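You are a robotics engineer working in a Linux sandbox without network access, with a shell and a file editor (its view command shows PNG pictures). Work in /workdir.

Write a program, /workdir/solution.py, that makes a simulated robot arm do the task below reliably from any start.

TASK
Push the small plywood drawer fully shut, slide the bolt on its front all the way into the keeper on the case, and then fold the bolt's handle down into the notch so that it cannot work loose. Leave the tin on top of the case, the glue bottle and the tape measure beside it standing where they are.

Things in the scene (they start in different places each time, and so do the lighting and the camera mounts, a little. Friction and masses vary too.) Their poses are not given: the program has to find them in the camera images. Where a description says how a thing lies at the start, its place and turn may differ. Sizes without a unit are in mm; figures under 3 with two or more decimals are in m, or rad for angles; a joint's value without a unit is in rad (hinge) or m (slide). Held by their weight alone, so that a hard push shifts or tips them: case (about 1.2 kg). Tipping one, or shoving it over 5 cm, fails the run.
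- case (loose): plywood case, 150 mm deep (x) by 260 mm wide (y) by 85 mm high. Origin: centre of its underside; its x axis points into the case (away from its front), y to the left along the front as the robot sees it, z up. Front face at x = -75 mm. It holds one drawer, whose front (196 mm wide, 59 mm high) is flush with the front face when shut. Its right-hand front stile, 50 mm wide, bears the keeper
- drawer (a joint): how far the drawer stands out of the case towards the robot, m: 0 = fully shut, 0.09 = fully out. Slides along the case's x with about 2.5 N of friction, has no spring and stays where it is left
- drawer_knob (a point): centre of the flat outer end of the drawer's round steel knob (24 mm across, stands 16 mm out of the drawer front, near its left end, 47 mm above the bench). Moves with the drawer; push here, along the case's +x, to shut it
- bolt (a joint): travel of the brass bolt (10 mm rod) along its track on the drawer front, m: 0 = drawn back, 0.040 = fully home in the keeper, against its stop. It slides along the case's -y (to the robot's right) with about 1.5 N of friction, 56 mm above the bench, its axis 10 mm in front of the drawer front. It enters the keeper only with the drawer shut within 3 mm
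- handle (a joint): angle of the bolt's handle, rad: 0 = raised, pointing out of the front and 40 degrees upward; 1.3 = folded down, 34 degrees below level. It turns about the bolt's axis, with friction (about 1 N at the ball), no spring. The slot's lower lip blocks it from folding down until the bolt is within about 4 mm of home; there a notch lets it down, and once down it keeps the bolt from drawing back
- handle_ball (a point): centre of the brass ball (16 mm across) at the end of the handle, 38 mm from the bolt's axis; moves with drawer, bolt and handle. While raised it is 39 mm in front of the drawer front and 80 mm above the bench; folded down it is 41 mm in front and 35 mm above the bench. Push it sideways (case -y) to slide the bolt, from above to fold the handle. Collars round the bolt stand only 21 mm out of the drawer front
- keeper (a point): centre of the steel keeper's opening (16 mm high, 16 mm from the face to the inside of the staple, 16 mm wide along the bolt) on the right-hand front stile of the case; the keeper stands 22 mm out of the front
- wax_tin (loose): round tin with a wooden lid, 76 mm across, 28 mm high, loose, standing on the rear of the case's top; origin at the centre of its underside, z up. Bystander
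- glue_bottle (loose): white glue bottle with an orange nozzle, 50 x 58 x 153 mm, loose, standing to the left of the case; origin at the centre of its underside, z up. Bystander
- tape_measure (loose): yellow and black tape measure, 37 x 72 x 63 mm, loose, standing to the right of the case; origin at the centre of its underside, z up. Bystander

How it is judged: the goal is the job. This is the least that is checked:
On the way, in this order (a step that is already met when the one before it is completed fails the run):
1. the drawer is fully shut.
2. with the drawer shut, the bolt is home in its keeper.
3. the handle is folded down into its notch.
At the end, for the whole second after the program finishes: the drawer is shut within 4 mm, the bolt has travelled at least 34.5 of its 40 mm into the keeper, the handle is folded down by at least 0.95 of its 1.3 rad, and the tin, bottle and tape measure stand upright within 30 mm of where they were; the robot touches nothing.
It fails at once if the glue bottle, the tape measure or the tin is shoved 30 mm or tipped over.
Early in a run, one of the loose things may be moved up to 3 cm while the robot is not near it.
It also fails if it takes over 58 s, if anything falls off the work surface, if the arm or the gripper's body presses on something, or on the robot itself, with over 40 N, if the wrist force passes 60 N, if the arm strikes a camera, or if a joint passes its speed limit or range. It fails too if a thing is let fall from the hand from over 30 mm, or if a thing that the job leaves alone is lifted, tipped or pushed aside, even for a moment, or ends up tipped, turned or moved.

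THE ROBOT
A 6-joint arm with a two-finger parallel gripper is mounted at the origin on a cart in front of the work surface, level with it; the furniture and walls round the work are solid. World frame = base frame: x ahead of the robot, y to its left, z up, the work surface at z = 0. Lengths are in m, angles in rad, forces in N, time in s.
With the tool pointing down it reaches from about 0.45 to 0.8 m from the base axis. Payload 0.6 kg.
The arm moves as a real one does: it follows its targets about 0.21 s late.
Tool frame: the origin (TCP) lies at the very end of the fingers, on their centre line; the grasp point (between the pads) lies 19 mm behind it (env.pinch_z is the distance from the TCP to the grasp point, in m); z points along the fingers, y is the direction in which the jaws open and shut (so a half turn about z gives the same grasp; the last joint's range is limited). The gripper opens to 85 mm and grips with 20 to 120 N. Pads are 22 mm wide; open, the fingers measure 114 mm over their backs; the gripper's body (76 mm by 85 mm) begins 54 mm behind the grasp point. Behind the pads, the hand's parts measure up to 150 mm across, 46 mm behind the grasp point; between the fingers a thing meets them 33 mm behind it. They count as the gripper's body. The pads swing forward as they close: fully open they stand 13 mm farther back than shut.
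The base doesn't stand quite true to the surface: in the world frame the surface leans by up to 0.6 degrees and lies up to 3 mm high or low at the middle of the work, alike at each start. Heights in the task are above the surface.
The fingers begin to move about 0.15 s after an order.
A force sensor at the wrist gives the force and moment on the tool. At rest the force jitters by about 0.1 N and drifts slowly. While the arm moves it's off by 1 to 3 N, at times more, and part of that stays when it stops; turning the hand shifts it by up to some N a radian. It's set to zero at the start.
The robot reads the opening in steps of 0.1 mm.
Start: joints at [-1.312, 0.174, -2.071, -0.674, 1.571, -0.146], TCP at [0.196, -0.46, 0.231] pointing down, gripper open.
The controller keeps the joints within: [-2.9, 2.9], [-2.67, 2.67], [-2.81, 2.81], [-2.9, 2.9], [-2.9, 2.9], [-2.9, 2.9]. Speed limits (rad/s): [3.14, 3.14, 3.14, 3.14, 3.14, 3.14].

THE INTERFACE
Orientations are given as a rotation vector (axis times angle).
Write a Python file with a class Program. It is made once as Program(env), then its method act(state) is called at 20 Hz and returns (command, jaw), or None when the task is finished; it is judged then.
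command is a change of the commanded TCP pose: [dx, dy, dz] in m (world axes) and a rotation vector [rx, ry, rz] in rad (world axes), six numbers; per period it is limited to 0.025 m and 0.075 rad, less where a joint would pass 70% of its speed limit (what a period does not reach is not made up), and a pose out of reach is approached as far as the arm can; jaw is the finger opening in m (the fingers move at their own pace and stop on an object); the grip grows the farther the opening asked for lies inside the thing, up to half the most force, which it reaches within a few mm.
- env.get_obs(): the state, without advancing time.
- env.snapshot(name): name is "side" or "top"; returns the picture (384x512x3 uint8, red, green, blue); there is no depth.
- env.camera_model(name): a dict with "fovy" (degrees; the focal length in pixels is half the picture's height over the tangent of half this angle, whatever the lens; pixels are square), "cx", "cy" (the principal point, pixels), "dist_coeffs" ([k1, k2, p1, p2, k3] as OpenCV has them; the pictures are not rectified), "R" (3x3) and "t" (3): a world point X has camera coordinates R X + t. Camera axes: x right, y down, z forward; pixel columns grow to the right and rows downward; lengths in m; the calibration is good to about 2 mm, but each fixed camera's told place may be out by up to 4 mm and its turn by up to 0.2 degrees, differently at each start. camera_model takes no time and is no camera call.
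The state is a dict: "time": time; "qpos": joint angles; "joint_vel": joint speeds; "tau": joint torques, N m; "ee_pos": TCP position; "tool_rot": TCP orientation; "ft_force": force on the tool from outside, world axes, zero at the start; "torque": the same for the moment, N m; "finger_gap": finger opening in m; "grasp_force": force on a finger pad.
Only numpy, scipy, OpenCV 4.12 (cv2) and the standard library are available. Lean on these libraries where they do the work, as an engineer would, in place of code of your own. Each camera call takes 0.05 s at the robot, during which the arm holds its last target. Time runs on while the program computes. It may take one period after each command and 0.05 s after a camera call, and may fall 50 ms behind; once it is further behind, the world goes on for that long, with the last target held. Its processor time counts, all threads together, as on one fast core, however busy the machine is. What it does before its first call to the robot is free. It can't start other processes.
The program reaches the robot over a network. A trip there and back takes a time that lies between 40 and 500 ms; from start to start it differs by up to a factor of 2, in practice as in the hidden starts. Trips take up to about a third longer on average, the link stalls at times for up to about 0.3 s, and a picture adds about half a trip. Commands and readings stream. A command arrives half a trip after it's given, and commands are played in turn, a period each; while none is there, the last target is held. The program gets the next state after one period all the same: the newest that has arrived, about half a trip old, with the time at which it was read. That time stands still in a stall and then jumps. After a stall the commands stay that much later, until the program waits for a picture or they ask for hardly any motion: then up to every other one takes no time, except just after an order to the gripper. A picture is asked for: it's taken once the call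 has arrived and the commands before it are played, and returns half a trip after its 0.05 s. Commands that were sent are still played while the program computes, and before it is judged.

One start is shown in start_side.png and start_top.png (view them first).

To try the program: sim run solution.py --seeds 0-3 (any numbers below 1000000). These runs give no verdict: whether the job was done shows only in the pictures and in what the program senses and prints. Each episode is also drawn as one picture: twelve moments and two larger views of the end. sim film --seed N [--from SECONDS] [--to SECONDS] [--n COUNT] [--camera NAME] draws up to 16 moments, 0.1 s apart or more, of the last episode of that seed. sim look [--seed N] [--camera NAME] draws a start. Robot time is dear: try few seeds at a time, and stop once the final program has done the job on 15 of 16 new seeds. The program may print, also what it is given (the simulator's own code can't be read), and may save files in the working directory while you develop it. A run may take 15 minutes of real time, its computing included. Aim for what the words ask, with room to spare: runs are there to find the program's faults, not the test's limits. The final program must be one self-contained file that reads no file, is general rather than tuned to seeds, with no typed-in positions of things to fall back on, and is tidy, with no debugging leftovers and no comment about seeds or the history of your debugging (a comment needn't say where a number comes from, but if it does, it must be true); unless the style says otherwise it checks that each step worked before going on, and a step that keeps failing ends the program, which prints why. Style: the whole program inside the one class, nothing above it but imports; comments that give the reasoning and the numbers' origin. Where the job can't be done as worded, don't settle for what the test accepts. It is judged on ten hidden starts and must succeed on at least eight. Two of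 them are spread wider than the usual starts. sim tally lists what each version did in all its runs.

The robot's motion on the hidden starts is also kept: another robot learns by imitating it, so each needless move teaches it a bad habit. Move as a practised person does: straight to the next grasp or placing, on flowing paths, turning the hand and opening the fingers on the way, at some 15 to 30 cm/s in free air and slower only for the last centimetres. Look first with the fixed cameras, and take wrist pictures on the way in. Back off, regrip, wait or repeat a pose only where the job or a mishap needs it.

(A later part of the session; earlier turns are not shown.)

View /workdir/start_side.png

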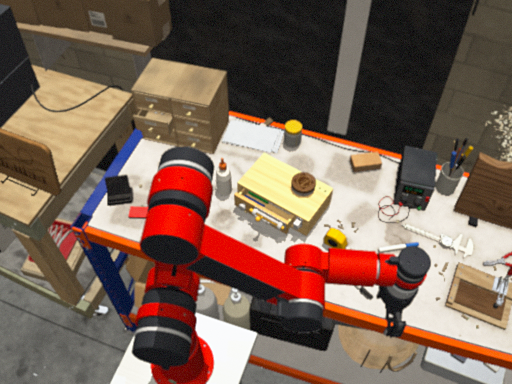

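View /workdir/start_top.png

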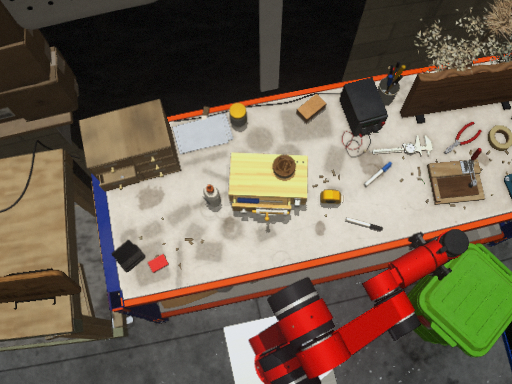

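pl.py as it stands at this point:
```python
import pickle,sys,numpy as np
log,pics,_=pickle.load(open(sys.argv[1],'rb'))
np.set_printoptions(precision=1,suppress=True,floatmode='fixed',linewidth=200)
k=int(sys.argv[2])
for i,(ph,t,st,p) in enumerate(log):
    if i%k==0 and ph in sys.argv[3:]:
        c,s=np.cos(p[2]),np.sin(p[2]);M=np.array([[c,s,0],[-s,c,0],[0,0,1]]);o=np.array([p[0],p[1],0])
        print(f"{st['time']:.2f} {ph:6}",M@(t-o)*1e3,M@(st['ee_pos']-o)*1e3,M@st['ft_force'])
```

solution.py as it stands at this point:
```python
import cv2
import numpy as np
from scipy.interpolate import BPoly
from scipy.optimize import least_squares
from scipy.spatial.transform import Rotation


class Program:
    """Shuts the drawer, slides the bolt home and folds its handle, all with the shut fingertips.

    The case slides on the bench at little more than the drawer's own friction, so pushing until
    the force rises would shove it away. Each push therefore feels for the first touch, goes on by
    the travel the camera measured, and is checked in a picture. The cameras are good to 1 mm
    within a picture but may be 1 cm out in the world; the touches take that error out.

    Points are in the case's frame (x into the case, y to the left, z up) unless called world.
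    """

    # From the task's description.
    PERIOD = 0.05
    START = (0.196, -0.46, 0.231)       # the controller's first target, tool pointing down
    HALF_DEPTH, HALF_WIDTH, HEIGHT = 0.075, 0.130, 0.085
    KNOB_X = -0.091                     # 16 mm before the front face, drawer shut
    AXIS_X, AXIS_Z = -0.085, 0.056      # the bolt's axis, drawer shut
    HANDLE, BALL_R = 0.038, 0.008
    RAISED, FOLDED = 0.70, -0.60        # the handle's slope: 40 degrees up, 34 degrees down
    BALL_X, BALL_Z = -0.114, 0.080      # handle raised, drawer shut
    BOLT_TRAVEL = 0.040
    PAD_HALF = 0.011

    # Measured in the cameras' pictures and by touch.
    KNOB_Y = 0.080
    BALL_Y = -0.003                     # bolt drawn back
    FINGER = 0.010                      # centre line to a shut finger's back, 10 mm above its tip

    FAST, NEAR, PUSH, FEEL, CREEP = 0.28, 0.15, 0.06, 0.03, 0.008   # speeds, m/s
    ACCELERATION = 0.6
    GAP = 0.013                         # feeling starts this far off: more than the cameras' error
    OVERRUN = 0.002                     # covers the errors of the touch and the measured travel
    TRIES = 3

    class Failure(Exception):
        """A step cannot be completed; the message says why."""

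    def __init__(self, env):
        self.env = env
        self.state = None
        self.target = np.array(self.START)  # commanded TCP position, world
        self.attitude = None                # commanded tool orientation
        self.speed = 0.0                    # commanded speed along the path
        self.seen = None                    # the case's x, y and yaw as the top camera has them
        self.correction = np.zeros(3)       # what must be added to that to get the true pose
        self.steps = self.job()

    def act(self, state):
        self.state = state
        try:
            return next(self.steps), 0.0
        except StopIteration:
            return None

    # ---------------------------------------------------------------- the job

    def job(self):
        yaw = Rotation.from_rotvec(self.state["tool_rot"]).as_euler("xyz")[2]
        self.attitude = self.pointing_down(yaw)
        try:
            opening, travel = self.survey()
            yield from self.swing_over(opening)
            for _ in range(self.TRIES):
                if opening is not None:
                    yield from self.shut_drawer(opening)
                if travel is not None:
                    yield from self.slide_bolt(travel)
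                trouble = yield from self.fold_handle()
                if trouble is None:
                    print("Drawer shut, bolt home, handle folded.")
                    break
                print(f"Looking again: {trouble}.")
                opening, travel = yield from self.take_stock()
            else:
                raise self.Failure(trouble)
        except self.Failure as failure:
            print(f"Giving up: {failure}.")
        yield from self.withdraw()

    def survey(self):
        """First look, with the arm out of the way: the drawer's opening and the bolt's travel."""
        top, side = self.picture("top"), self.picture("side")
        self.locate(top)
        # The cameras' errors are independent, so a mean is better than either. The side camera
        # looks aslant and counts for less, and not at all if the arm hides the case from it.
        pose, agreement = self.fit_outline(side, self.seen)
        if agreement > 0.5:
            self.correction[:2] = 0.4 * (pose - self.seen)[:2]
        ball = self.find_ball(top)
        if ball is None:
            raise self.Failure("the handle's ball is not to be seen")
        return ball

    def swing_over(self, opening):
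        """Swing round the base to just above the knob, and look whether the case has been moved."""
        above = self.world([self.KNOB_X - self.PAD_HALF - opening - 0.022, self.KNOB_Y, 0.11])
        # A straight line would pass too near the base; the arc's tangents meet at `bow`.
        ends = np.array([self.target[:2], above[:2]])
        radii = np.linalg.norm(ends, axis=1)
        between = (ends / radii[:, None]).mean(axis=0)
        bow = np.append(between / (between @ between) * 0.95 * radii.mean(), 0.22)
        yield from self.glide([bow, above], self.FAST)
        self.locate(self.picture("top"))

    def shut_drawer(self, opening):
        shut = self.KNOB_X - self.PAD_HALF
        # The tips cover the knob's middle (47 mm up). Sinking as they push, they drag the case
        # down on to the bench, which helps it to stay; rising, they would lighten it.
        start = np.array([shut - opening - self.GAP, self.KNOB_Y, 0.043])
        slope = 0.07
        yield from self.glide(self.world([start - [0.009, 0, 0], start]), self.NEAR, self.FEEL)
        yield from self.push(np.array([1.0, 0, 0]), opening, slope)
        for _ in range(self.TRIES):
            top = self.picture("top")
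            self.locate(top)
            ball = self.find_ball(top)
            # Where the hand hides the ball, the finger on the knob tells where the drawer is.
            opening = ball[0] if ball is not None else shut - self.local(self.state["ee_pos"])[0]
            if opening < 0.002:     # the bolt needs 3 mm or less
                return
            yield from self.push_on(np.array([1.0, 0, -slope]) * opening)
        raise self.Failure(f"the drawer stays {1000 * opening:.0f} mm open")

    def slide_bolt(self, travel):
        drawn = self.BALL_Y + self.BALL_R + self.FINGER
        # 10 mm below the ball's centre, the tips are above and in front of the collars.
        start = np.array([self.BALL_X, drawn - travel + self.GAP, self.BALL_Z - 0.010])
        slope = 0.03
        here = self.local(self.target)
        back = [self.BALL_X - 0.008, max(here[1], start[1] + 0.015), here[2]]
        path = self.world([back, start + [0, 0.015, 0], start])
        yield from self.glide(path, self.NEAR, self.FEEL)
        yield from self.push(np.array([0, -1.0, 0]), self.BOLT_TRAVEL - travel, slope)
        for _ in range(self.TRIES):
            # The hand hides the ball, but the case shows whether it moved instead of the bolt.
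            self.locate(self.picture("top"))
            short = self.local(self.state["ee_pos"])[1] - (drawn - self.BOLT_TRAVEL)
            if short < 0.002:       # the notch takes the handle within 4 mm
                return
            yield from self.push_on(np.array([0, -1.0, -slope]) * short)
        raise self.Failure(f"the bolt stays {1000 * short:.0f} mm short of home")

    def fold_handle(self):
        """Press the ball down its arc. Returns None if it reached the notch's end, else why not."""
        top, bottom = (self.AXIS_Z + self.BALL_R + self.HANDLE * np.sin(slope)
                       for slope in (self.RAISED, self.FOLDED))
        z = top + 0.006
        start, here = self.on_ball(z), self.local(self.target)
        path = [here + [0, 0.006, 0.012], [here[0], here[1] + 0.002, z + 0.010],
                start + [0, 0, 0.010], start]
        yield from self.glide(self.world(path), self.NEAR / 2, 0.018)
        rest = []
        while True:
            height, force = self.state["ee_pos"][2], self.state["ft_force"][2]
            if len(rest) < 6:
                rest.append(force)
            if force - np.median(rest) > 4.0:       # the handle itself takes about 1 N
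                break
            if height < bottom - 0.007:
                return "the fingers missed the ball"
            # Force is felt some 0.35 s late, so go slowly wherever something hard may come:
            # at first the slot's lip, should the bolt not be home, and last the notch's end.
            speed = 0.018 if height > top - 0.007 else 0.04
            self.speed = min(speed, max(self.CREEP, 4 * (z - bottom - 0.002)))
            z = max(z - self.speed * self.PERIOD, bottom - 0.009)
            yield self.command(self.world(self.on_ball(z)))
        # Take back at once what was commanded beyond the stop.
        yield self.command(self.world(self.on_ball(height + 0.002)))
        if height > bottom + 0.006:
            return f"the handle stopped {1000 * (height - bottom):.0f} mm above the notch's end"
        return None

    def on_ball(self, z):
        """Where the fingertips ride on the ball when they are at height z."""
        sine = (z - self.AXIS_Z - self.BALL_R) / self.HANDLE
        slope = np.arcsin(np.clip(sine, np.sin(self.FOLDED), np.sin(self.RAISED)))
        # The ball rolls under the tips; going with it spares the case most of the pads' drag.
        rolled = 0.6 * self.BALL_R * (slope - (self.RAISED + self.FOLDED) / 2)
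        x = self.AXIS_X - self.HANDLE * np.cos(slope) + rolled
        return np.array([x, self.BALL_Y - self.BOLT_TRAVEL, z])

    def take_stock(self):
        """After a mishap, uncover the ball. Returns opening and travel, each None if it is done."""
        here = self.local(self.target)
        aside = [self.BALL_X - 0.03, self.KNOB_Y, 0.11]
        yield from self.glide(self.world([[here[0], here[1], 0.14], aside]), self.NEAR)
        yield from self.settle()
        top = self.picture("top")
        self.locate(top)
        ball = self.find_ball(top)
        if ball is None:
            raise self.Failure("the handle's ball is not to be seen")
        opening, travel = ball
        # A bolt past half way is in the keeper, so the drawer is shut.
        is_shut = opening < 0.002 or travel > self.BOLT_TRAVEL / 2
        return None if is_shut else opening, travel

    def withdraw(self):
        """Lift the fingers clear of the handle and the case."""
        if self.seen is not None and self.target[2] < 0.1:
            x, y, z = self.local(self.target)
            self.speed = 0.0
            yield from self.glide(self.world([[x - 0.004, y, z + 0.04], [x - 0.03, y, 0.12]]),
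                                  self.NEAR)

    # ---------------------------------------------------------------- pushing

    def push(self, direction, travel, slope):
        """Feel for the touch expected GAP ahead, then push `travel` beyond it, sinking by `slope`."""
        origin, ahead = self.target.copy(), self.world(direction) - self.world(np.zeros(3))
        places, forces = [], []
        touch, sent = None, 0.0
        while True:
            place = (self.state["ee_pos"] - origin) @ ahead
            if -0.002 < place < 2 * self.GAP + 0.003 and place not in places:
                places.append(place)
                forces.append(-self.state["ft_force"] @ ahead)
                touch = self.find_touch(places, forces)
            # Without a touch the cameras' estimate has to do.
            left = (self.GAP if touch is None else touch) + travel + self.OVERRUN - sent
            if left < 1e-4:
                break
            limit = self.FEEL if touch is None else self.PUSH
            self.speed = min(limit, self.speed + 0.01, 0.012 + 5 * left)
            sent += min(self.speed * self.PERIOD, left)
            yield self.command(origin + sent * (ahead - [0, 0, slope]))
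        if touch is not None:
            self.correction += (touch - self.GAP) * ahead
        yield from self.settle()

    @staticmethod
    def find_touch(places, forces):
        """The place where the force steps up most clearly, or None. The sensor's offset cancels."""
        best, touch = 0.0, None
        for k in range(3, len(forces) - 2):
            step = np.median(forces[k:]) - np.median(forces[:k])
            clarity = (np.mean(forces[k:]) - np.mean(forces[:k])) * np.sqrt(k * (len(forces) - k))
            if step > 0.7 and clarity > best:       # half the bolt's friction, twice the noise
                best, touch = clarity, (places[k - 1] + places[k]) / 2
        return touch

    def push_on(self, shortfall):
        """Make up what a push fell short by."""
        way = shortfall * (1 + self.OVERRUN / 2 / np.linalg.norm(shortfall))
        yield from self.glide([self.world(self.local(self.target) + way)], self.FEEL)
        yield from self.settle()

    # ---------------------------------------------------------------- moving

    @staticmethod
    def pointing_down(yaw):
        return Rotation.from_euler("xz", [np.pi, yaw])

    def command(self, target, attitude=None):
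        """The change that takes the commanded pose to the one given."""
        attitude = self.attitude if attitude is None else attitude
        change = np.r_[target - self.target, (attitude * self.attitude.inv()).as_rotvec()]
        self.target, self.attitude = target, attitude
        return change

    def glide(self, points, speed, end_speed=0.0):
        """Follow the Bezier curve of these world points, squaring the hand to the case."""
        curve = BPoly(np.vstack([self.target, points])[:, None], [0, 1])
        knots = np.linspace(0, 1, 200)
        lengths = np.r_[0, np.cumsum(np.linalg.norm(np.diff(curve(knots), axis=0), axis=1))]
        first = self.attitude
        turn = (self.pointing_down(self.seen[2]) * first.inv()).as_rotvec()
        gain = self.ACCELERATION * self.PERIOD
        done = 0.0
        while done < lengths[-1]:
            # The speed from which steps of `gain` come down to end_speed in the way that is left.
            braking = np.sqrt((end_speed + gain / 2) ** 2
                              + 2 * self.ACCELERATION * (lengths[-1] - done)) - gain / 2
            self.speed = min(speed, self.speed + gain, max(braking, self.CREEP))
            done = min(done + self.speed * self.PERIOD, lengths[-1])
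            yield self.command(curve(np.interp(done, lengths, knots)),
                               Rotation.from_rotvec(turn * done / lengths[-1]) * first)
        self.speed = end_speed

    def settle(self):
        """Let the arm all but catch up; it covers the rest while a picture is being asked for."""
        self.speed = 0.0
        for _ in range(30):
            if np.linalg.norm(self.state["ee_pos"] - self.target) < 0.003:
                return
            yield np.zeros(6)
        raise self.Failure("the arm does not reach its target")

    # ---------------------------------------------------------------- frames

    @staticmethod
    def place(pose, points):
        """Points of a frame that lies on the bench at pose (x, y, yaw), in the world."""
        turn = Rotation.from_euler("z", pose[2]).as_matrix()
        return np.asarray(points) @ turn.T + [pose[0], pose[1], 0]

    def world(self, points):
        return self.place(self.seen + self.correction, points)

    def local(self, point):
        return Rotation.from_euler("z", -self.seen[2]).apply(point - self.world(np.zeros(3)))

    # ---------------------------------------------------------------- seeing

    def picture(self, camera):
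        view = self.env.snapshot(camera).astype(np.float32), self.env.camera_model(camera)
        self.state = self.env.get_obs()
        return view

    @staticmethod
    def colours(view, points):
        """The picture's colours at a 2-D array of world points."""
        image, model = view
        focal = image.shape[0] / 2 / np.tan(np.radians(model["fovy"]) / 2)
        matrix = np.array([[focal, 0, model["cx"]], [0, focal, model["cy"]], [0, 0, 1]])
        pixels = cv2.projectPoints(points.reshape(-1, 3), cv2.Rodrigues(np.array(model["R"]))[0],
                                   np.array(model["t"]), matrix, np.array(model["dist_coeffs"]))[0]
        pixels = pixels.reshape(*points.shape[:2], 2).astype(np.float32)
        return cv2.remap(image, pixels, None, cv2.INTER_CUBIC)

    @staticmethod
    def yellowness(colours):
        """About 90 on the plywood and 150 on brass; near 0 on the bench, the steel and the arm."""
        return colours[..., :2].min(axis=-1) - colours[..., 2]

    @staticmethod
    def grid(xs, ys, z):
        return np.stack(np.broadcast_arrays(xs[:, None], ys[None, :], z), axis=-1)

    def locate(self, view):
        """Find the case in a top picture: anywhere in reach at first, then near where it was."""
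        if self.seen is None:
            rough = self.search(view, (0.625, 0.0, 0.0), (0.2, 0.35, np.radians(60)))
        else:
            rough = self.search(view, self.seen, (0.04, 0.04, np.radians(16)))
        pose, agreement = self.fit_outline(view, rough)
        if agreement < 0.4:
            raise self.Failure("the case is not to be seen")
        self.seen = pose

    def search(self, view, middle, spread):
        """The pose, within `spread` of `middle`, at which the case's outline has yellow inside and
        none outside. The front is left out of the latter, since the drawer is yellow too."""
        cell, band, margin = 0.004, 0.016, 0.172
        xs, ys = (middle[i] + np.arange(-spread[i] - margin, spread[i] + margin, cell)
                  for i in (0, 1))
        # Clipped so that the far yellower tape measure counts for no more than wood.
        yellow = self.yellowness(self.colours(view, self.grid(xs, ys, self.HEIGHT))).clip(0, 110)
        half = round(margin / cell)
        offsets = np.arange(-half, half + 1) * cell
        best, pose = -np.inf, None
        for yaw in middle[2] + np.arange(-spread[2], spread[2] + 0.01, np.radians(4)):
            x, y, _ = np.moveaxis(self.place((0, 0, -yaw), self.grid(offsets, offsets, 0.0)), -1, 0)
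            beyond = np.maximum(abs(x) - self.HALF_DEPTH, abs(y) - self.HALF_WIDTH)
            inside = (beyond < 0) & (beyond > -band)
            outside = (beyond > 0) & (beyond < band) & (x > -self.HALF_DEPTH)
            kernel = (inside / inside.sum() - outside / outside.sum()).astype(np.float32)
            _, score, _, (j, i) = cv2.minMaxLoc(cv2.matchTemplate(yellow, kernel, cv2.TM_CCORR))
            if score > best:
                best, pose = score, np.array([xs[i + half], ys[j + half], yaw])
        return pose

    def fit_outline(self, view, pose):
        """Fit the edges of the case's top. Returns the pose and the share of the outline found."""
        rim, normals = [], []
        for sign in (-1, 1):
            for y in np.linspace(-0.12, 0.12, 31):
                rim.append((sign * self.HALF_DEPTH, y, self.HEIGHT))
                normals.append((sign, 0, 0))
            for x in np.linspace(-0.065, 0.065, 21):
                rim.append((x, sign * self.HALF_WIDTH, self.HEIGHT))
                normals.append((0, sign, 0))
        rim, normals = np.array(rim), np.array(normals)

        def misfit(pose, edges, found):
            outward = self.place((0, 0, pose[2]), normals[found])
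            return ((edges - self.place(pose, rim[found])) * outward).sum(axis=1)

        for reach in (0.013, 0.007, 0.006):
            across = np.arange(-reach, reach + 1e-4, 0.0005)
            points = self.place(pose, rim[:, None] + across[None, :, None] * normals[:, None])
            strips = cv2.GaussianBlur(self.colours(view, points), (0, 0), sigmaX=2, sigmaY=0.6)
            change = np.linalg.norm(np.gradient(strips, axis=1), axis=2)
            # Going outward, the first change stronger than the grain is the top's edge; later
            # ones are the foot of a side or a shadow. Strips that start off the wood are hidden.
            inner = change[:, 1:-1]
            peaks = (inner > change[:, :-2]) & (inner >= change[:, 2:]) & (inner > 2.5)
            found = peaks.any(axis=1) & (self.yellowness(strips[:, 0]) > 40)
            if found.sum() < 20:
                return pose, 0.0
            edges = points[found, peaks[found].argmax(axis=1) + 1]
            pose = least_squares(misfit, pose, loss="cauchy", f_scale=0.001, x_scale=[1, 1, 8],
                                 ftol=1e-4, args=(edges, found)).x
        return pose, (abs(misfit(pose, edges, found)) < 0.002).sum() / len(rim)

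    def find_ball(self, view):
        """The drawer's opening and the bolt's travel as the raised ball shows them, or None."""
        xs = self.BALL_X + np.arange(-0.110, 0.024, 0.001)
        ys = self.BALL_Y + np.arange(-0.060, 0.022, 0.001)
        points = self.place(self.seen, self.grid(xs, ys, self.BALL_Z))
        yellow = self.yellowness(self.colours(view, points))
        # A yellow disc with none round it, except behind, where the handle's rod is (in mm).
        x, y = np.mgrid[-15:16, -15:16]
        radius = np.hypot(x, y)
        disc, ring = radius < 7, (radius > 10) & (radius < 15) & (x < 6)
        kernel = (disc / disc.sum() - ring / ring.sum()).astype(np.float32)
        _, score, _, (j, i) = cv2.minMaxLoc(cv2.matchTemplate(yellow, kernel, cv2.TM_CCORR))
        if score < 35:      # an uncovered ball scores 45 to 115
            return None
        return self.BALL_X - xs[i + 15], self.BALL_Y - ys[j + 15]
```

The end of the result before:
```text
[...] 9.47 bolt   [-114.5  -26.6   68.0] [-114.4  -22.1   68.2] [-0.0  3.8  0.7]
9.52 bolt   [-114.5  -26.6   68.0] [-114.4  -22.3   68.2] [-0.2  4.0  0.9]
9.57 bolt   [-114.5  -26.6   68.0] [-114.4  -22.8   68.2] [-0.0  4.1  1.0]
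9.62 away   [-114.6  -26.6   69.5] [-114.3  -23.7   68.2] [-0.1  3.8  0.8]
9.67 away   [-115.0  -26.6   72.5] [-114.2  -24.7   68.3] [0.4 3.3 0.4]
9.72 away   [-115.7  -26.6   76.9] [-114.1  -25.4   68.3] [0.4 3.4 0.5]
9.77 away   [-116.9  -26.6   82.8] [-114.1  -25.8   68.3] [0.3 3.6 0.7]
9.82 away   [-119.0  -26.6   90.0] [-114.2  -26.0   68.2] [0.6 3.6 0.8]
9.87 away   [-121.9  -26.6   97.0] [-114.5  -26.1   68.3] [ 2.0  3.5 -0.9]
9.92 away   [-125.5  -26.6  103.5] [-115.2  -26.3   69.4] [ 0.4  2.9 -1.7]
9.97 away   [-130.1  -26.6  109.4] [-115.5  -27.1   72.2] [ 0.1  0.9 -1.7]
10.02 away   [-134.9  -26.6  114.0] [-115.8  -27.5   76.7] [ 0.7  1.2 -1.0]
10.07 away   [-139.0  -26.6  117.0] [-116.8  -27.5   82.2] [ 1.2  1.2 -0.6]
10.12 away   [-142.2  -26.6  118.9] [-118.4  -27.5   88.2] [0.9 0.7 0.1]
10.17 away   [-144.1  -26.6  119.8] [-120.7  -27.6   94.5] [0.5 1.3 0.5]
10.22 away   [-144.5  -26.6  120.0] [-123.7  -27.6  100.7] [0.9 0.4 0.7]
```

```bash
cd /workdir; sim film --seed 1 --from 7.5 --to 11.8 --n 2 --camera front; cat > zo.py <<'E'
import pickle,sys,cv2,numpy as np,glob
from solution import Program
def tile(img,m,top=None,z=.056):
    P=Program(None);v=(img.astype(np.float32),m)
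    P.locate(v)
    o=P.colours(v,P.place(P.seen,P.grid(np.arange(-.06,-.20,-.0004),np.arange(.14,-.14,-.0004),z))).clip(0,255).astype(np.uint8)
    for y in np.arange(-.12,.121,.04):cv2.line(o,(int(round((.14-y)/.0004)),0),(int(round((.14-y)/.0004)),400),(255,0,255),1)
    return o,P
if __name__=='__main__':
    log,pics,_=pickle.load(open(sys.argv[1],'rb'))
    T=[tile(*pics[i][2:])[0] for i in(0,1,-1,-2)]
    cv2.imwrite('z.png',np.vstack([np.hstack(T[:2]),np.hstack(T[2:])])[...,::-1])
    for s in range(4):
        for r in pickle.load(open(f'data/s{s}.pkl','rb'))[:2]:
            print(s,[np.round(tile(r[c],r[c+'_m'])[1].find_ball((r[c].astype(np.float32),r[c+'_m'])),3) for c in('top','side')])
E
python3 zo.py $(ls -t data/d_*|head -1)
```

View /workdir/z.png

```text
0 [array([ 0.06, -0.  ]), array([ 0.058, -0.003])]
0 [array([ 0.06, -0.  ]), array([ 0.058, -0.003])]
1 [array([ 0.037, -0.   ]), array([ 0.035, -0.003])]
1 [array([ 0.038, -0.   ]), array([ 0.035, -0.003])]
2 [array([0.063, 0.002]), array([ 0.061, -0.   ])]
2 [array([0.063, 0.002]), array([ 0.061, -0.   ])]
3 [array([0.042, 0.001]), array([ 0.04 , -0.002])]
3 [array([0.042, 0.001]), array([ 0.04 , -0.002])]
refused: cameras: side, top
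```

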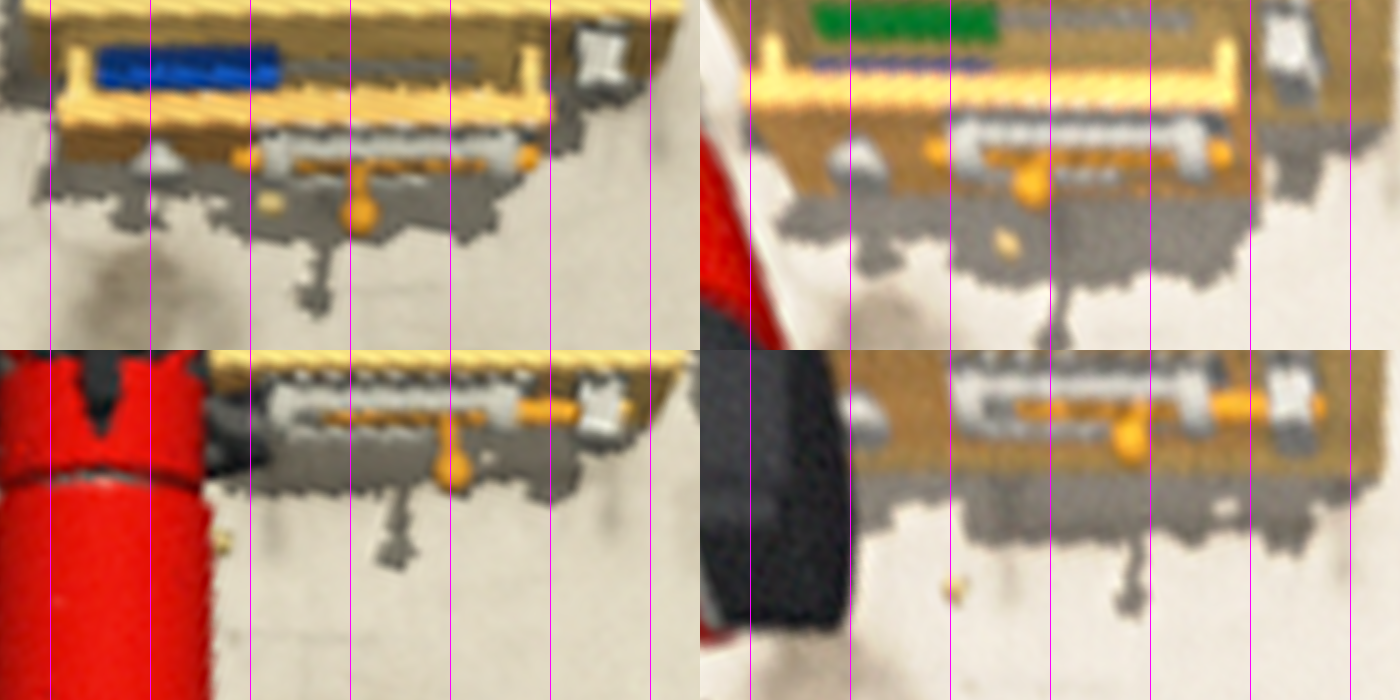

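```bash
cd /workdir; sed -i 's/BALL_Y = -0.003   /BALL_Y = 0.0      /; s/FINGER = 0.010/FINGER = 0.011/' solution.py; cat solution.py wrap.txt > dev.py; sim run dev.py --seeds 2-5 | tee out.txt;  python3 pl.py $(grep -o 'data/d_.*' out.txt|head -1) 1 fold away
```

```text
seed 2: ran (21.02 s, 0.08 s of it while the program computed)
  peaks (forces smoothed over 0.04 s; joint_speed as a share of its limit): {'wrist_N': 11.0, 'joint_speed': 0.18}
  printed:
      0.28  fit [ 681.1 -101.6   84.8] 0.9 corr [0. 0.] tcp None
      0.28  fit [678.5 -96.4  90.8] 0.75 corr [0. 0.] tcp [-514.  -312.7  223.1]
         ball [63.  5.]
      2.92 swing fit [ 681.  -101.6   85.5] 0.84 corr [-1.   2.1] tcp [-187.7   72.6  113.7]
         touch err -3.7
      5.63 drawer fit [ 681.5 -101.6   84.6] 0.8 corr [-4.6  1.8] tcp [-100.9   80.5   38. ]
         ball [-0.  5.]
         touch err 1.4
      8.10 bolt fit [ 682.2 -102.6   92.6] 0.81 corr [-4.5  0.4] tcp [-114.2  -20.1   68.6]
         fold stop [-118.1  -40.1   79.2] 10.0
    Looking again: the handle stopped 38 mm above the notch's end.
      11.57 fold fit [ 682.6 -102.9   95. ] 0.82 corr [-4.5  0.4] tcp [-143.4   79.9  110.5]
         ball [ 6. 36.]
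         touch err 0.0
      13.43 bolt fit [ 682.3 -102.9   95.5] 0.82 corr [-4.5  0.4] tcp [-113.3  -22.2   69.8]
         fold stop [-118.2  -40.    40.4] 17.275
    Drawer shut, bolt home, handle folded.
      19.69 peek fit [ 682.6 -102.9   93.5] 0.83 corr [-4.5  0.4] tcp [-160.3   99.5  199.8]
         ball [14. 31.]
    data/d_1799222094797895.pkl
seed 3: ran (21.51 s, 0.11 s of it while the program computed)
  peaks (forces smoothed over 0.04 s; joint_speed as a share of its limit): {'wrist_N': 15.33, 'joint_speed': 0.2}
  printed:
      0.34  fit [ 600.2  -30.8 -185.7] 0.88 corr [0. 0.] tcp None
      0.34  fit [ 598.7  -31.8 -180.6] 0.88 corr [0. 0.] tcp [-321.1 -488.3  223.3]
         ball [42.  4.]
      3.45 swing fit [ 600.2  -30.7 -184.3] 0.78 corr [-0.6 -0.4] tcp [-163.3   76.3  112.2]
         touch err -0.0
      5.98 drawer fit [ 600.2  -30.7 -183.6] 0.67 corr [-0.6 -0.4] tcp [-100.3   80.4   39.2]
         ball [-1.  4.]
         touch err -5.7
      8.28 bolt fit [ 600.3  -32.1 -176.6] 0.81 corr [0.4 5.2] tcp [-113.6  -20.    69.3]
         fold stop [-116.7  -39.7   81.4] 10.075
    Looking again: the handle stopped 40 mm above the notch's end.
      11.72 fold fit [ 600.5  -32.4 -173.8] 0.71 corr [0.4 5.2] tcp [-143.6   80.3  110.3]
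         ball [ 5. 38.]
         touch err 0.0
      13.62 bolt fit [ 600.4  -32.4 -173. ] 0.81 corr [0.4 5.2] tcp [-113.5  -22.1   69.8]
         fold stop [-118.3  -39.8   39.3] 17.6167
    Drawer shut, bolt home, handle folded.
      20.16 peek fit [ 600.5  -32.3 -175. ] 0.68 corr [0.4 5.2] tcp [-160.    99.5  200. ]
         ball [12. 37.]
    data/d_1799222095518336.pkl
seed 4: ran (22.25 s, 0.11 s of it while the program computed)
  peaks (forces smoothed over 0.04 s; joint_speed as a share of its limit): {'wrist_N': 12.82, 'joint_speed': 0.18}
  printed:
      0.38  fit [ 633.4 -103.5 -166. ] 0.89 corr [0. 0.] tcp None
      0.38  fit [ 634.6 -104.4 -158.7] 0.89 corr [0. 0.] tcp [-378.7 -415.1  223.3]
         ball [62.  7.]
      3.23 swing fit [ 633.2 -103.4 -165.1] 0.84 corr [ 0.5 -0.4] tcp [-183.8   74.6  112.9]
         touch err 5.5
      6.29 drawer fit [ 633.1 -103.7 -164.4] 0.79 corr [ 5.9 -1.3] tcp [-100.2   80.6   37.4]
         ball [-1.  7.]
         touch err -2.9
      8.71 bolt fit [ 633.2 -104.6 -154.9] 0.76 corr [6.4 1.6] tcp [-114.   -20.1   69. ]
         fold stop [-117.9  -39.8   79.6] 10.6083
    Looking again: the handle stopped 38 mm above the notch's end.
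      12.33 fold fit [ 633.4 -105.  -150.2] 0.76 corr [6.4 1.6] tcp [-143.3   80.8  110.5]
         ball [ 7. 36.]
         touch err 0.0
      14.31 bolt fit [ 633.2 -105.  -150.8] 0.78 corr [6.4 1.6] tcp [-113.3  -22.6   69.8]
         fold stop [-118.1  -39.9   39.7] 18.3083
    Drawer shut, bolt home, handle folded.
      20.90 peek fit [ 633.5 -104.8 -151.1] 0.63 corr [6.4 1.6] tcp [-160.    99.8  200.1]
         ball [13. 34.]
    data/d_1799222095498320.pkl
seed 5: ran (16.83 s, 0.08 s of it while the program computed)
  peaks (forces smoothed over 0.04 s; joint_speed as a share of its limit): {'wrist_N': 14.13, 'joint_speed': 0.18}
  printed:
      0.43  fit [649.8 -36.4 121.2] 0.94 corr [0. 0.] tcp None
      0.43  fit [650.7 -34.8 130.1] 0.88 corr [0. 0.] tcp [-506.3 -357.   223.2]
         ball [45.  3.]
      3.37 swing fit [649.8 -36.4 118.8] 0.86 corr [0.4 0.6] tcp [-168.7   74.7  112.4]
         touch err 0.6
      6.07 drawer fit [650.  -36.4 119. ] 0.82 corr [1.  0.7] tcp [-100.2   80.3   39. ]
         ball [-1.  3.]
         touch err -0.3
      8.67 bolt fit [650.1 -37.4 129.9] 0.82 corr [0.9 1. ] tcp [-113.7  -20.1   68.7]
         fold stop [-118.   -40.    39.5] 12.8167
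    Drawer shut, bolt home, handle folded.
      15.47 peek fit [650.3 -37.9 135.3] 0.76 corr [0.9 1. ] tcp [-159.2  101.3  200.1]
         ball [13. 32.]
    data/d_1799222095458911.pkl
seed 2 drawn, picture: /workdir/pics/film_11_2.png
seed 3 drawn, picture: /workdir/pics/film_11_3.png
seed 4 drawn, picture: /workdir/pics/film_11_4.png
seed 5 drawn, picture: /workdir/pics/film_11_5.png
4 run
7.93 fold   [-114.7  -20.5   69.8] [-114.3  -18.8   68.6] [-1.1  3.0  1.8]
8.15 fold   [-114.7  -19.6   72.7] [-114.2  -20.2   68.6] [-0.1  2.9  1.1]
8.20 fold   [-114.7  -18.9   76.4] [-114.2  -20.3   68.6] [-0.1  3.0  1.1]
8.25 fold   [-114.6  -18.8   80.1] [-114.2  -20.4   68.6] [-0.1  3.0  0.9]
8.30 fold   [-114.5  -19.2   83.8] [-114.2  -20.4   68.6] [0.2 3.0 1.0]
8.35 fold   [-114.3  -20.1   87.5] [-114.6  -20.3   68.6] [ 1.4  2.3 -0.5]
8.40 fold   [-114.1  -21.5   90.9] [-115.2  -20.4   69.4] [ 0.5  1.6 -1.3]
8.45 fold   [-113.7  -23.5   94.1] [-115.4  -20.8   71.8] [ 0.4 -0.4 -1.1]
8.50 fold   [-113.3  -26.0   96.8] [-114.9  -20.9   75.3] [ 0.3 -0.4 -0.3]
8.55 fold   [-112.8  -29.1   98.9] [-114.7  -20.6   78.7] [ 0.4  0.7 -0.6]
8.60 fold   [-112.2  -32.6  100.0] [-114.6  -20.6   82.1] [ 0.2  0.4 -1.0]
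8.65 fold   [-111.6  -36.3   99.7] [-114.2  -20.9   85.6] [ 0.1  0.2 -0.3]
8.70 fold   [-111.1  -39.2   97.4] [-113.6  -21.6   89.2] [ 0.3  0.8 -0.3]
8.75 fold   [-110.9  -40.0   94.9] [-113.1  -23.2   92.3] [ 0.5  0.7 -0.7]
8.80 fold   [-110.9  -40.0   94.5] [-112.6  -25.5   95.1] [0.1 0.4 0.3]
8.85 fold   [-110.9  -40.0   93.6] [-112.0  -28.3   97.1] [-0.3  0.6  0.4]
8.90 fold   [-110.9  -40.0   92.7] [-111.4  -31.4   98.3] [0.4 0.6 0.2]
8.95 fold   [-110.9  -40.0   91.8] [-111.0  -34.4   98.7] [-0.6  0.2 -0.1]
9.00 fold   [-110.9  -40.0   90.9] [-110.6  -36.7   98.1] [-0.2  0.1  0.4]
9.05 fold   [-110.9  -40.0   90.0] [-110.8  -37.9   96.7] [-0.1 -0.1  0.1]
9.10 fold   [-110.9  -40.0   89.1] [-111.2  -38.4   95.1] [-0.2  0.2 -0.3]
9.15 fold   [-111.2  -40.0   88.2] [-111.3  -38.7   93.8] [ 0.1 -0.1 -0.5]
9.20 fold   [-112.1  -40.0   87.3] [-111.1  -39.0   93.0] [ 0.1  0.4 -0.6]
9.25 fold   [-112.9  -40.0   86.4] [-110.8  -39.3   92.3] [ 0.1  0.4 -0.2]
9.30 fold   [-113.7  -40.0   85.5] [-110.7  -39.4   91.5] [ 0.1  0.2 -0.2]
9.35 fold   [-114.4  -40.0   84.6] [-110.6  -39.5   90.7] [ 0.2  0.5 -0.0]
9.40 fold   [-115.1  -40.0   83.7] [-110.4  -39.7   90.0] [-0.0  0.6 -0.1]
9.45 fold   [-115.8  -40.0   82.8] [-110.4  -40.0   89.6] [0.2 0.4 0.1]
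9.50 fold   [-116.4  -40.0   81.9] [-110.9  -40.1   88.8] [ 0.1  0.0 -0.1]
9.55 fold   [-117.0  -40.0   81.0] [-111.7  -40.0   87.6] [ 0.1  0.3 -0.3]
9.60 fold   [-117.6  -40.0   80.1] [-112.6  -39.9   86.5] [ 0.0 -0.1 -0.3]
9.65 fold   [-118.1  -40.0   79.2] [-113.4  -39.9   85.5] [0.2 0.1 0.1]
9.70 fold   [-118.6  -40.0   78.3] [-113.9  -39.9   84.8] [0.3 0.2 0.9]
9.75 fold   [-119.1  -40.0   77.4] [-114.3  -40.0   84.3] [-0.2  0.7  1.8]
9.80 fold   [-119.5  -40.0   76.5] [-115.0  -40.0   83.4] [-1.2  0.8  2.6]
9.85 fold   [-119.9  -40.0   75.6] [-115.8  -40.0   82.3] [-2.3  1.2  3.1]
9.90 fold   [-120.8  -40.0   73.6] [-116.7  -40.1   81.3] [-3.3  1.0  3.7]
9.95 fold   [-116.2  -40.0   82.2] [-117.5  -40.1   80.2] [-4.4  1.2  4.2]
10.00 fold   [-116.2  -39.9   85.7] [-118.1  -40.1   79.2] [-4.5  1.2  4.2]
10.05 fold   [-116.4  -39.3   90.7] [-118.6  -40.1   78.2] [-3.8  1.0  4.1]
10.10 fold   [-116.8  -37.6   96.9] [-118.9  -40.2   77.3] [-3.1  0.3  3.0]
10.15 fold   [-117.6  -34.1  103.5] [-119.6  -40.1   76.4] [-2.8 -0.1  1.6]
10.20 fold   [-118.7  -29.2  109.0] [-119.4  -39.6   76.8] [-0.0  0.3 -1.0]
10.25 fold   [-120.1  -23.1  113.2] [-118.9  -39.2   79.1] [-0.3 -0.4 -1.1]
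10.30 fold   [-121.7  -16.4  116.2] [-118.0  -39.1   83.4] [ 0.6 -0.2 -1.3]
10.35 fold   [-123.3   -9.4  118.2] [-117.3  -38.5   88.8] [ 0.1 -0.3 -0.8]
10.40 fold   [-125.0   -2.2  119.4] [-116.9  -36.8   94.9] [-0.5 -0.1 -0.8]
10.45 fold   [-126.6    5.1  120.1] [-116.5  -34.1  101.3] [ 0.1 -0.2  0.0]
10.50 fold   [-128.3   12.4  120.2] [-116.7  -30.2  107.0] [ 0.1 -0.1  0.7]
10.55 fold   [-130.0   19.7  120.1] [-117.8  -25.0  111.3] [ 0.5  0.1 -0.1]
10.60 fold   [-131.7   27.0  119.6] [-119.3  -19.0  114.5] [0.1 0.1 0.1]
10.65 fold   [-133.4   34.2  118.8] [-121.1  -12.3  116.6] [ 0.7  0.4 -0.6]
10.70 fold   [-135.1   41.5  117.8] [-123.0   -5.3  118.0] [0.6 1.3 0.0]
10.75 fold   [-136.8   48.7  116.7] [-125.0    1.9  118.7] [ 0.4  0.6 -0.3]
10.80 fold   [-138.4   55.9  115.4] [-126.7    9.1  119.1] [-0.4  0.0  0.2]
10.85 fold   [-140.1   63.1  113.9] [-128.3   16.2  119.4] [-0.3 -0.2  0.2]
10.90 fold   [-141.5   69.4  112.5] [-129.9   23.4  119.3] [-0.0  0.1  0.9]
10.95 fold   [-142.7   74.2  111.4] [-131.6   30.6  118.7] [ 0.2 -0.1  0.2]
11.00 fold   [-143.4   77.6  110.6] [-133.3   37.7  118.0] [-0.0  0.2 -0.2]
11.05 fold   [-143.9   79.6  110.1] [-135.0   44.9  117.0] [-0.1  0.7  0.7]
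11.10 fold   [-144.0   80.0  110.0] [-136.6   52.0  115.9] [-1.0  0.6 -0.0]
11.15 fold   [-144.0   80.0  110.0] [-138.2   58.8  114.6] [-0.3  1.0 -0.3]
11.20 fold   [-144.0   80.0  110.0] [-139.7   64.8  113.4] [0.0 0.9 0.3]
11.25 fold   [-144.0   80.0  110.0] [-140.9   69.7  112.3] [-0.6  0.8 -0.4]
11.30 fold   [-144.0   80.0  110.0] [-141.8   73.5  111.5] [-0.4  1.0 -0.0]
11.35 fold   [-144.0   80.0  110.0] [-142.4   75.9  111.0] [-0.5  0.5 -0.6]
13.27 fold   [-113.8  -22.3   70.8] [-113.2  -20.4   69.9] [ 0.0  0.8 -0.2]
13.47 fold   [-113.8  -21.4   73.7] [-113.3  -22.4   69.7] [ 0.0  0.3 -0.3]
13.53 fold   [-113.7  -20.8   77.3] [-113.3  -22.5   69.7] [-0.0  0.4 -0.1]
13.57 fold   [-113.7  -20.7   81.1] [-113.3  -22.6   69.7] [-0.1  0.4 -0.2]
13.62 fold   [-113.6  -21.0   84.8] [-113.4  -22.5   69.7] [-0.1  0.2  0.1]
13.68 fold   [-113.4  -21.9   88.5] [-113.8  -22.3   69.5] [ 0.2  0.3 -0.7]
13.72 fold   [-113.2  -23.3   91.9] [-114.3  -22.1   70.4] [-0.5  0.3 -1.4]
13.78 fold   [-113.0  -25.3   95.1] [-113.9  -21.9   73.0] [ 0.3  0.3 -0.5]
13.82 fold   [-112.6  -27.9   97.7] [-113.5  -21.6   76.4] [ 0.1 -0.2 -0.4]
13.88 fold   [-112.2  -31.2   99.6] [-113.5  -21.4   79.6] [-0.2  0.5 -0.7]
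13.93 fold   [-111.7  -34.8  100.1] [-113.5  -21.5   83.0] [-0.0  0.7 -0.2]
13.97 fold   [-111.2  -38.2   98.7] [-113.0  -21.9   86.6] [-0.1  0.8 -0.0]
14.03 fold   [-111.0  -39.9   95.9] [-112.5  -22.9   90.1] [-0.3  0.6 -0.3]
14.07 fold   [-110.9  -40.0   94.5] [-112.1  -24.8   93.3] [0.3 0.5 0.1]
14.12 fold   [-110.9  -40.0   93.6] [-111.7  -27.2   95.9] [0.2 0.7 0.0]
14.18 fold   [-110.9  -40.0   92.7] [-111.2  -30.1   97.7] [0.3 0.5 0.5]
14.22 fold   [-110.9  -40.0   91.8] [-110.8  -33.2   98.5] [-0.2  0.2 -0.1]
14.28 fold   [-110.9  -40.0   90.9] [-110.5  -35.8   98.4] [-0.2  0.1  0.0]
14.32 fold   [-110.9  -40.0   90.0] [-110.5  -37.5   97.4] [ 0.4  0.4 -0.1]
14.38 fold   [-110.9  -40.0   89.1] [-111.0  -38.2   95.6] [ 0.3 -0.1 -0.5]
14.43 fold   [-111.2  -40.0   88.2] [-111.3  -38.6   94.0] [ 0.0  0.1 -0.3]
14.47 fold   [-112.1  -40.0   87.3] [-111.2  -38.9   93.0] [-0.1  0.3 -0.2]
14.53 fold   [-112.9  -40.0   86.4] [-110.9  -39.2   92.3] [-0.3  0.4 -0.3]
14.57 fold   [-113.7  -40.0   85.5] [-110.7  -39.4   91.6] [-0.2  0.5  0.0]
14.62 fold   [-114.4  -40.0   84.6] [-110.6  -39.5   90.7] [-0.1  0.6 -0.0]
14.68 fold   [-115.1  -40.0   83.7] [-110.5  -39.7   90.0] [ 0.2  0.7 -0.3]
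14.72 fold   [-115.8  -40.0   82.8] [-110.4  -40.0   89.5] [0.2 0.4 0.2]
14.78 fold   [-116.4  -40.0   81.9] [-110.9  -40.1   88.8] [-0.0  0.6  0.2]
14.82 fold   [-117.0  -40.0   81.0] [-111.7  -40.0   87.6] [-0.2  0.4 -0.2]
14.88 fold   [-117.6  -40.0   80.1] [-112.6  -39.9   86.5] [-0.1  0.4 -0.3]
14.93 fold   [-118.1  -40.0   79.2] [-113.4  -39.9   85.5] [-0.4  0.5 -0.2]
14.97 fold   [-118.6  -40.0   78.3] [-114.0  -39.9   84.7] [-0.3  0.2 -0.1]
15.03 fold   [-119.1  -40.0   77.4] [-114.7  -39.9   83.8] [-0.3  0.3 -0.1]
15.07 fold   [-119.5  -40.0   76.5] [-115.4  -39.9   82.8] [-0.1  0.5 -0.0]
15.12 fold   [-119.9  -40.0   75.6] [-116.0  -39.9   81.9] [-0.2  0.6  0.2]
15.18 fold   [-120.8  -40.0   73.6] [-116.6  -39.9   81.0] [-0.4  0.8 -0.2]
15.22 fold   [-121.5  -40.0   71.6] [-117.1  -39.9   80.1] [ 0.1  0.5 -0.1]
15.28 fold   [-122.1  -40.0   69.6] [-117.7  -39.9   79.2] [-0.3  0.4 -0.1]
15.32 fold   [-122.6  -40.0   67.6] [-118.2  -39.9   78.3] [-0.1  0.7  0.2]
15.38 fold   [-123.0  -40.0   65.6] [-118.6  -39.9   77.3] [-0.1  0.8  0.2]
15.43 fold   [-123.3  -40.0   63.6] [-119.0  -40.0   76.2] [0.3 0.7 1.1]
15.47 fold   [-123.5  -40.0   61.6] [-119.6  -40.1   74.9] [-2.2  0.9  3.0]
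15.53 fold   [-123.5  -40.0   59.6] [-120.5  -40.1   73.0] [-2.6  0.5  2.3]
15.57 fold   [-123.5  -40.0   57.6] [-121.3  -40.1   70.8] [-2.5  0.8  2.3]
15.62 fold   [-123.4  -40.0   55.6] [-121.9  -40.1   68.8] [-1.9  0.3  2.0]
15.68 fold   [-123.1  -40.0   53.6] [-122.2  -40.1   66.9] [-1.4  0.8  1.6]
15.72 fold   [-122.8  -40.0   51.8] [-122.4  -40.1   65.0] [-1.3  0.4  1.7]
15.78 fold   [-122.5  -40.0   50.3] [-122.7  -40.1   63.0] [-1.3  0.5  1.5]
15.82 fold   [-122.2  -40.0   49.2] [-122.8  -40.0   61.0] [-1.4  0.5  1.5]
15.88 fold   [-121.9  -40.0   48.2] [-122.8  -40.0   59.0] [-1.4  0.4  1.4]
15.93 fold   [-121.6  -40.0   47.5] [-122.8  -40.0   57.0] [-0.7  0.6  1.6]
15.97 fold   [-121.4  -40.0   46.9] [-122.9  -39.9   54.9] [-0.5 -0.2  1.1]
16.02 fold   [-121.2  -40.0   46.4] [-122.9  -39.9   53.0] [-0.4 -0.4  1.1]
16.07 fold   [-121.1  -40.0   46.0] [-122.8  -40.0   51.4] [-1.0  0.1  0.9]
16.12 fold   [-120.9  -40.0   45.6] [-122.6  -40.0   50.1] [-1.2  0.2  0.7]
16.18 fold   [-120.8  -40.0   45.2] [-122.3  -40.0   49.0] [-1.2  0.3  0.6]
16.23 fold   [-120.6  -40.0   44.8] [-121.9  -40.0   48.3] [-0.8  0.1  0.9]
16.27 fold   [-120.4  -40.0   44.4] [-121.5  -40.0   47.7] [-0.9  0.1  0.7]
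16.32 fold   [-120.2  -40.0   44.0] [-121.2  -39.9   47.2] [-0.6  0.3  0.9]
16.38 fold   [-120.0  -40.0   43.6] [-120.9  -39.9   46.7] [-0.7  0.2  0.6]
16.43 fold   [-119.8  -40.0   43.2] [-120.6  -39.9   46.3] [-0.7  0.3  0.7]
16.48 fold   [-119.6  -40.0   42.8] [-120.4  -39.9   45.9] [-0.7  0.2  0.5]
16.52 fold   [-119.5  -40.0   42.4] [-120.2  -39.9   45.5] [-0.7 -0.0  0.6]
16.57 fold   [-119.5  -40.0   42.0] [-120.0  -39.9   45.0] [-0.7  0.1  0.7]
16.62 fold   [-119.5  -40.0   41.6] [-119.8  -39.8   44.6] [-0.9  0.4  0.6]
16.68 fold   [-119.5  -40.0   41.2] [-119.6  -39.8   44.2] [-1.1  0.2  0.7]
16.73 fold   [-119.5  -40.0   40.8] [-119.5  -39.8   43.8] [-1.1  0.1  0.6]
16.77 fold   [-119.5  -40.0   40.4] [-119.3  -39.8   43.4] [-1.1  0.1  0.6]
16.82 fold   [-119.5  -40.0   40.0] [-119.1  -39.8   43.0] [-1.1  0.1  0.9]
16.88 fold   [-119.5  -40.0   39.6] [-119.0  -39.8   42.7] [-0.9 -0.0  1.0]
16.93 fold   [-119.5  -40.0   39.2] [-118.9  -39.8   42.3] [-0.8  0.1  1.2]
16.98 fold   [-119.5  -40.0   38.8] [-118.8  -39.8   42.0] [-0.4  0.1  1.0]
17.02 fold   [-119.5  -40.0   38.4] [-118.7  -39.9   41.7] [-0.1  0.2  1.1]
17.07 fold   [-119.5  -40.0   38.0] [-118.6  -39.9   41.4] [0.2 0.3 1.3]
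17.12 fold   [-119.5  -40.0   37.6] [-118.5  -39.9   41.0] [0.1 0.3 1.1]
17.18 fold   [-119.5  -40.0   37.2] [-118.5  -39.9   40.7] [-0.3  0.2  2.5]
17.23 fold   [-119.5  -40.0   42.6] [-118.3  -39.9   40.6] [-1.4  1.1  4.0]
17.27 away   [-119.6  -40.0   44.0] [-118.2  -40.0   40.4] [-2.5  1.4  6.3]
17.32 away   [-120.0  -40.0   47.0] [-118.1  -40.0   40.2] [-3.8  2.2  8.4]
17.38 away   [-120.7  -40.0   51.5] [-118.1  -40.1   40.1] [-5.1  2.7 10.4]
17.43 away   [-121.7  -40.0   57.4] [-118.1  -40.1   40.1] [-4.6  2.4  9.1]
17.48 away   [-123.4  -40.0   64.7] [-118.3  -39.9   40.5] [-1.2  0.6  3.6]
17.52 away   [-125.5  -40.0   71.9] [-118.9  -39.7   41.1] [ 0.0  0.4 -0.6]
17.57 away   [-127.9  -40.0   79.0] [-119.9  -39.2   42.3] [ 0.2  0.5 -1.3]
17.62 away   [-130.6  -40.0   86.0] [-120.3  -38.9   45.4] [ 0.0  0.1 -0.5]
17.68 away   [-133.7  -40.0   92.8] [-120.7  -38.9   50.1] [-0.2  0.4 -0.9]
17.73 away   [-137.0  -40.0   99.5] [-121.4  -39.1   55.9] [-0.0 -0.0 -1.1]
17.77 away   [-140.6  -40.0  106.1] [-122.5  -39.3   62.4] [-0.2  0.0 -1.1]
17.82 away   [-143.9  -40.0  111.5] [-124.1  -39.4   69.0] [ 0.7  0.6 -0.2]
17.88 away   [-146.5  -40.0  115.6] [-126.2  -39.4   75.8] [ 0.1  0.8 -0.4]
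17.93 away   [-148.3  -40.0  118.3] [-128.6  -39.5   82.6] [-0.4  0.2 -0.4]
17.98 away   [-149.4  -40.0  119.8] [-131.4  -39.5   89.4] [-0.7  0.5  0.1]
18.02 away   [-149.5  -40.0  120.0] [-134.3  -39.6   96.2] [-0.5 -0.4  0.4]
```

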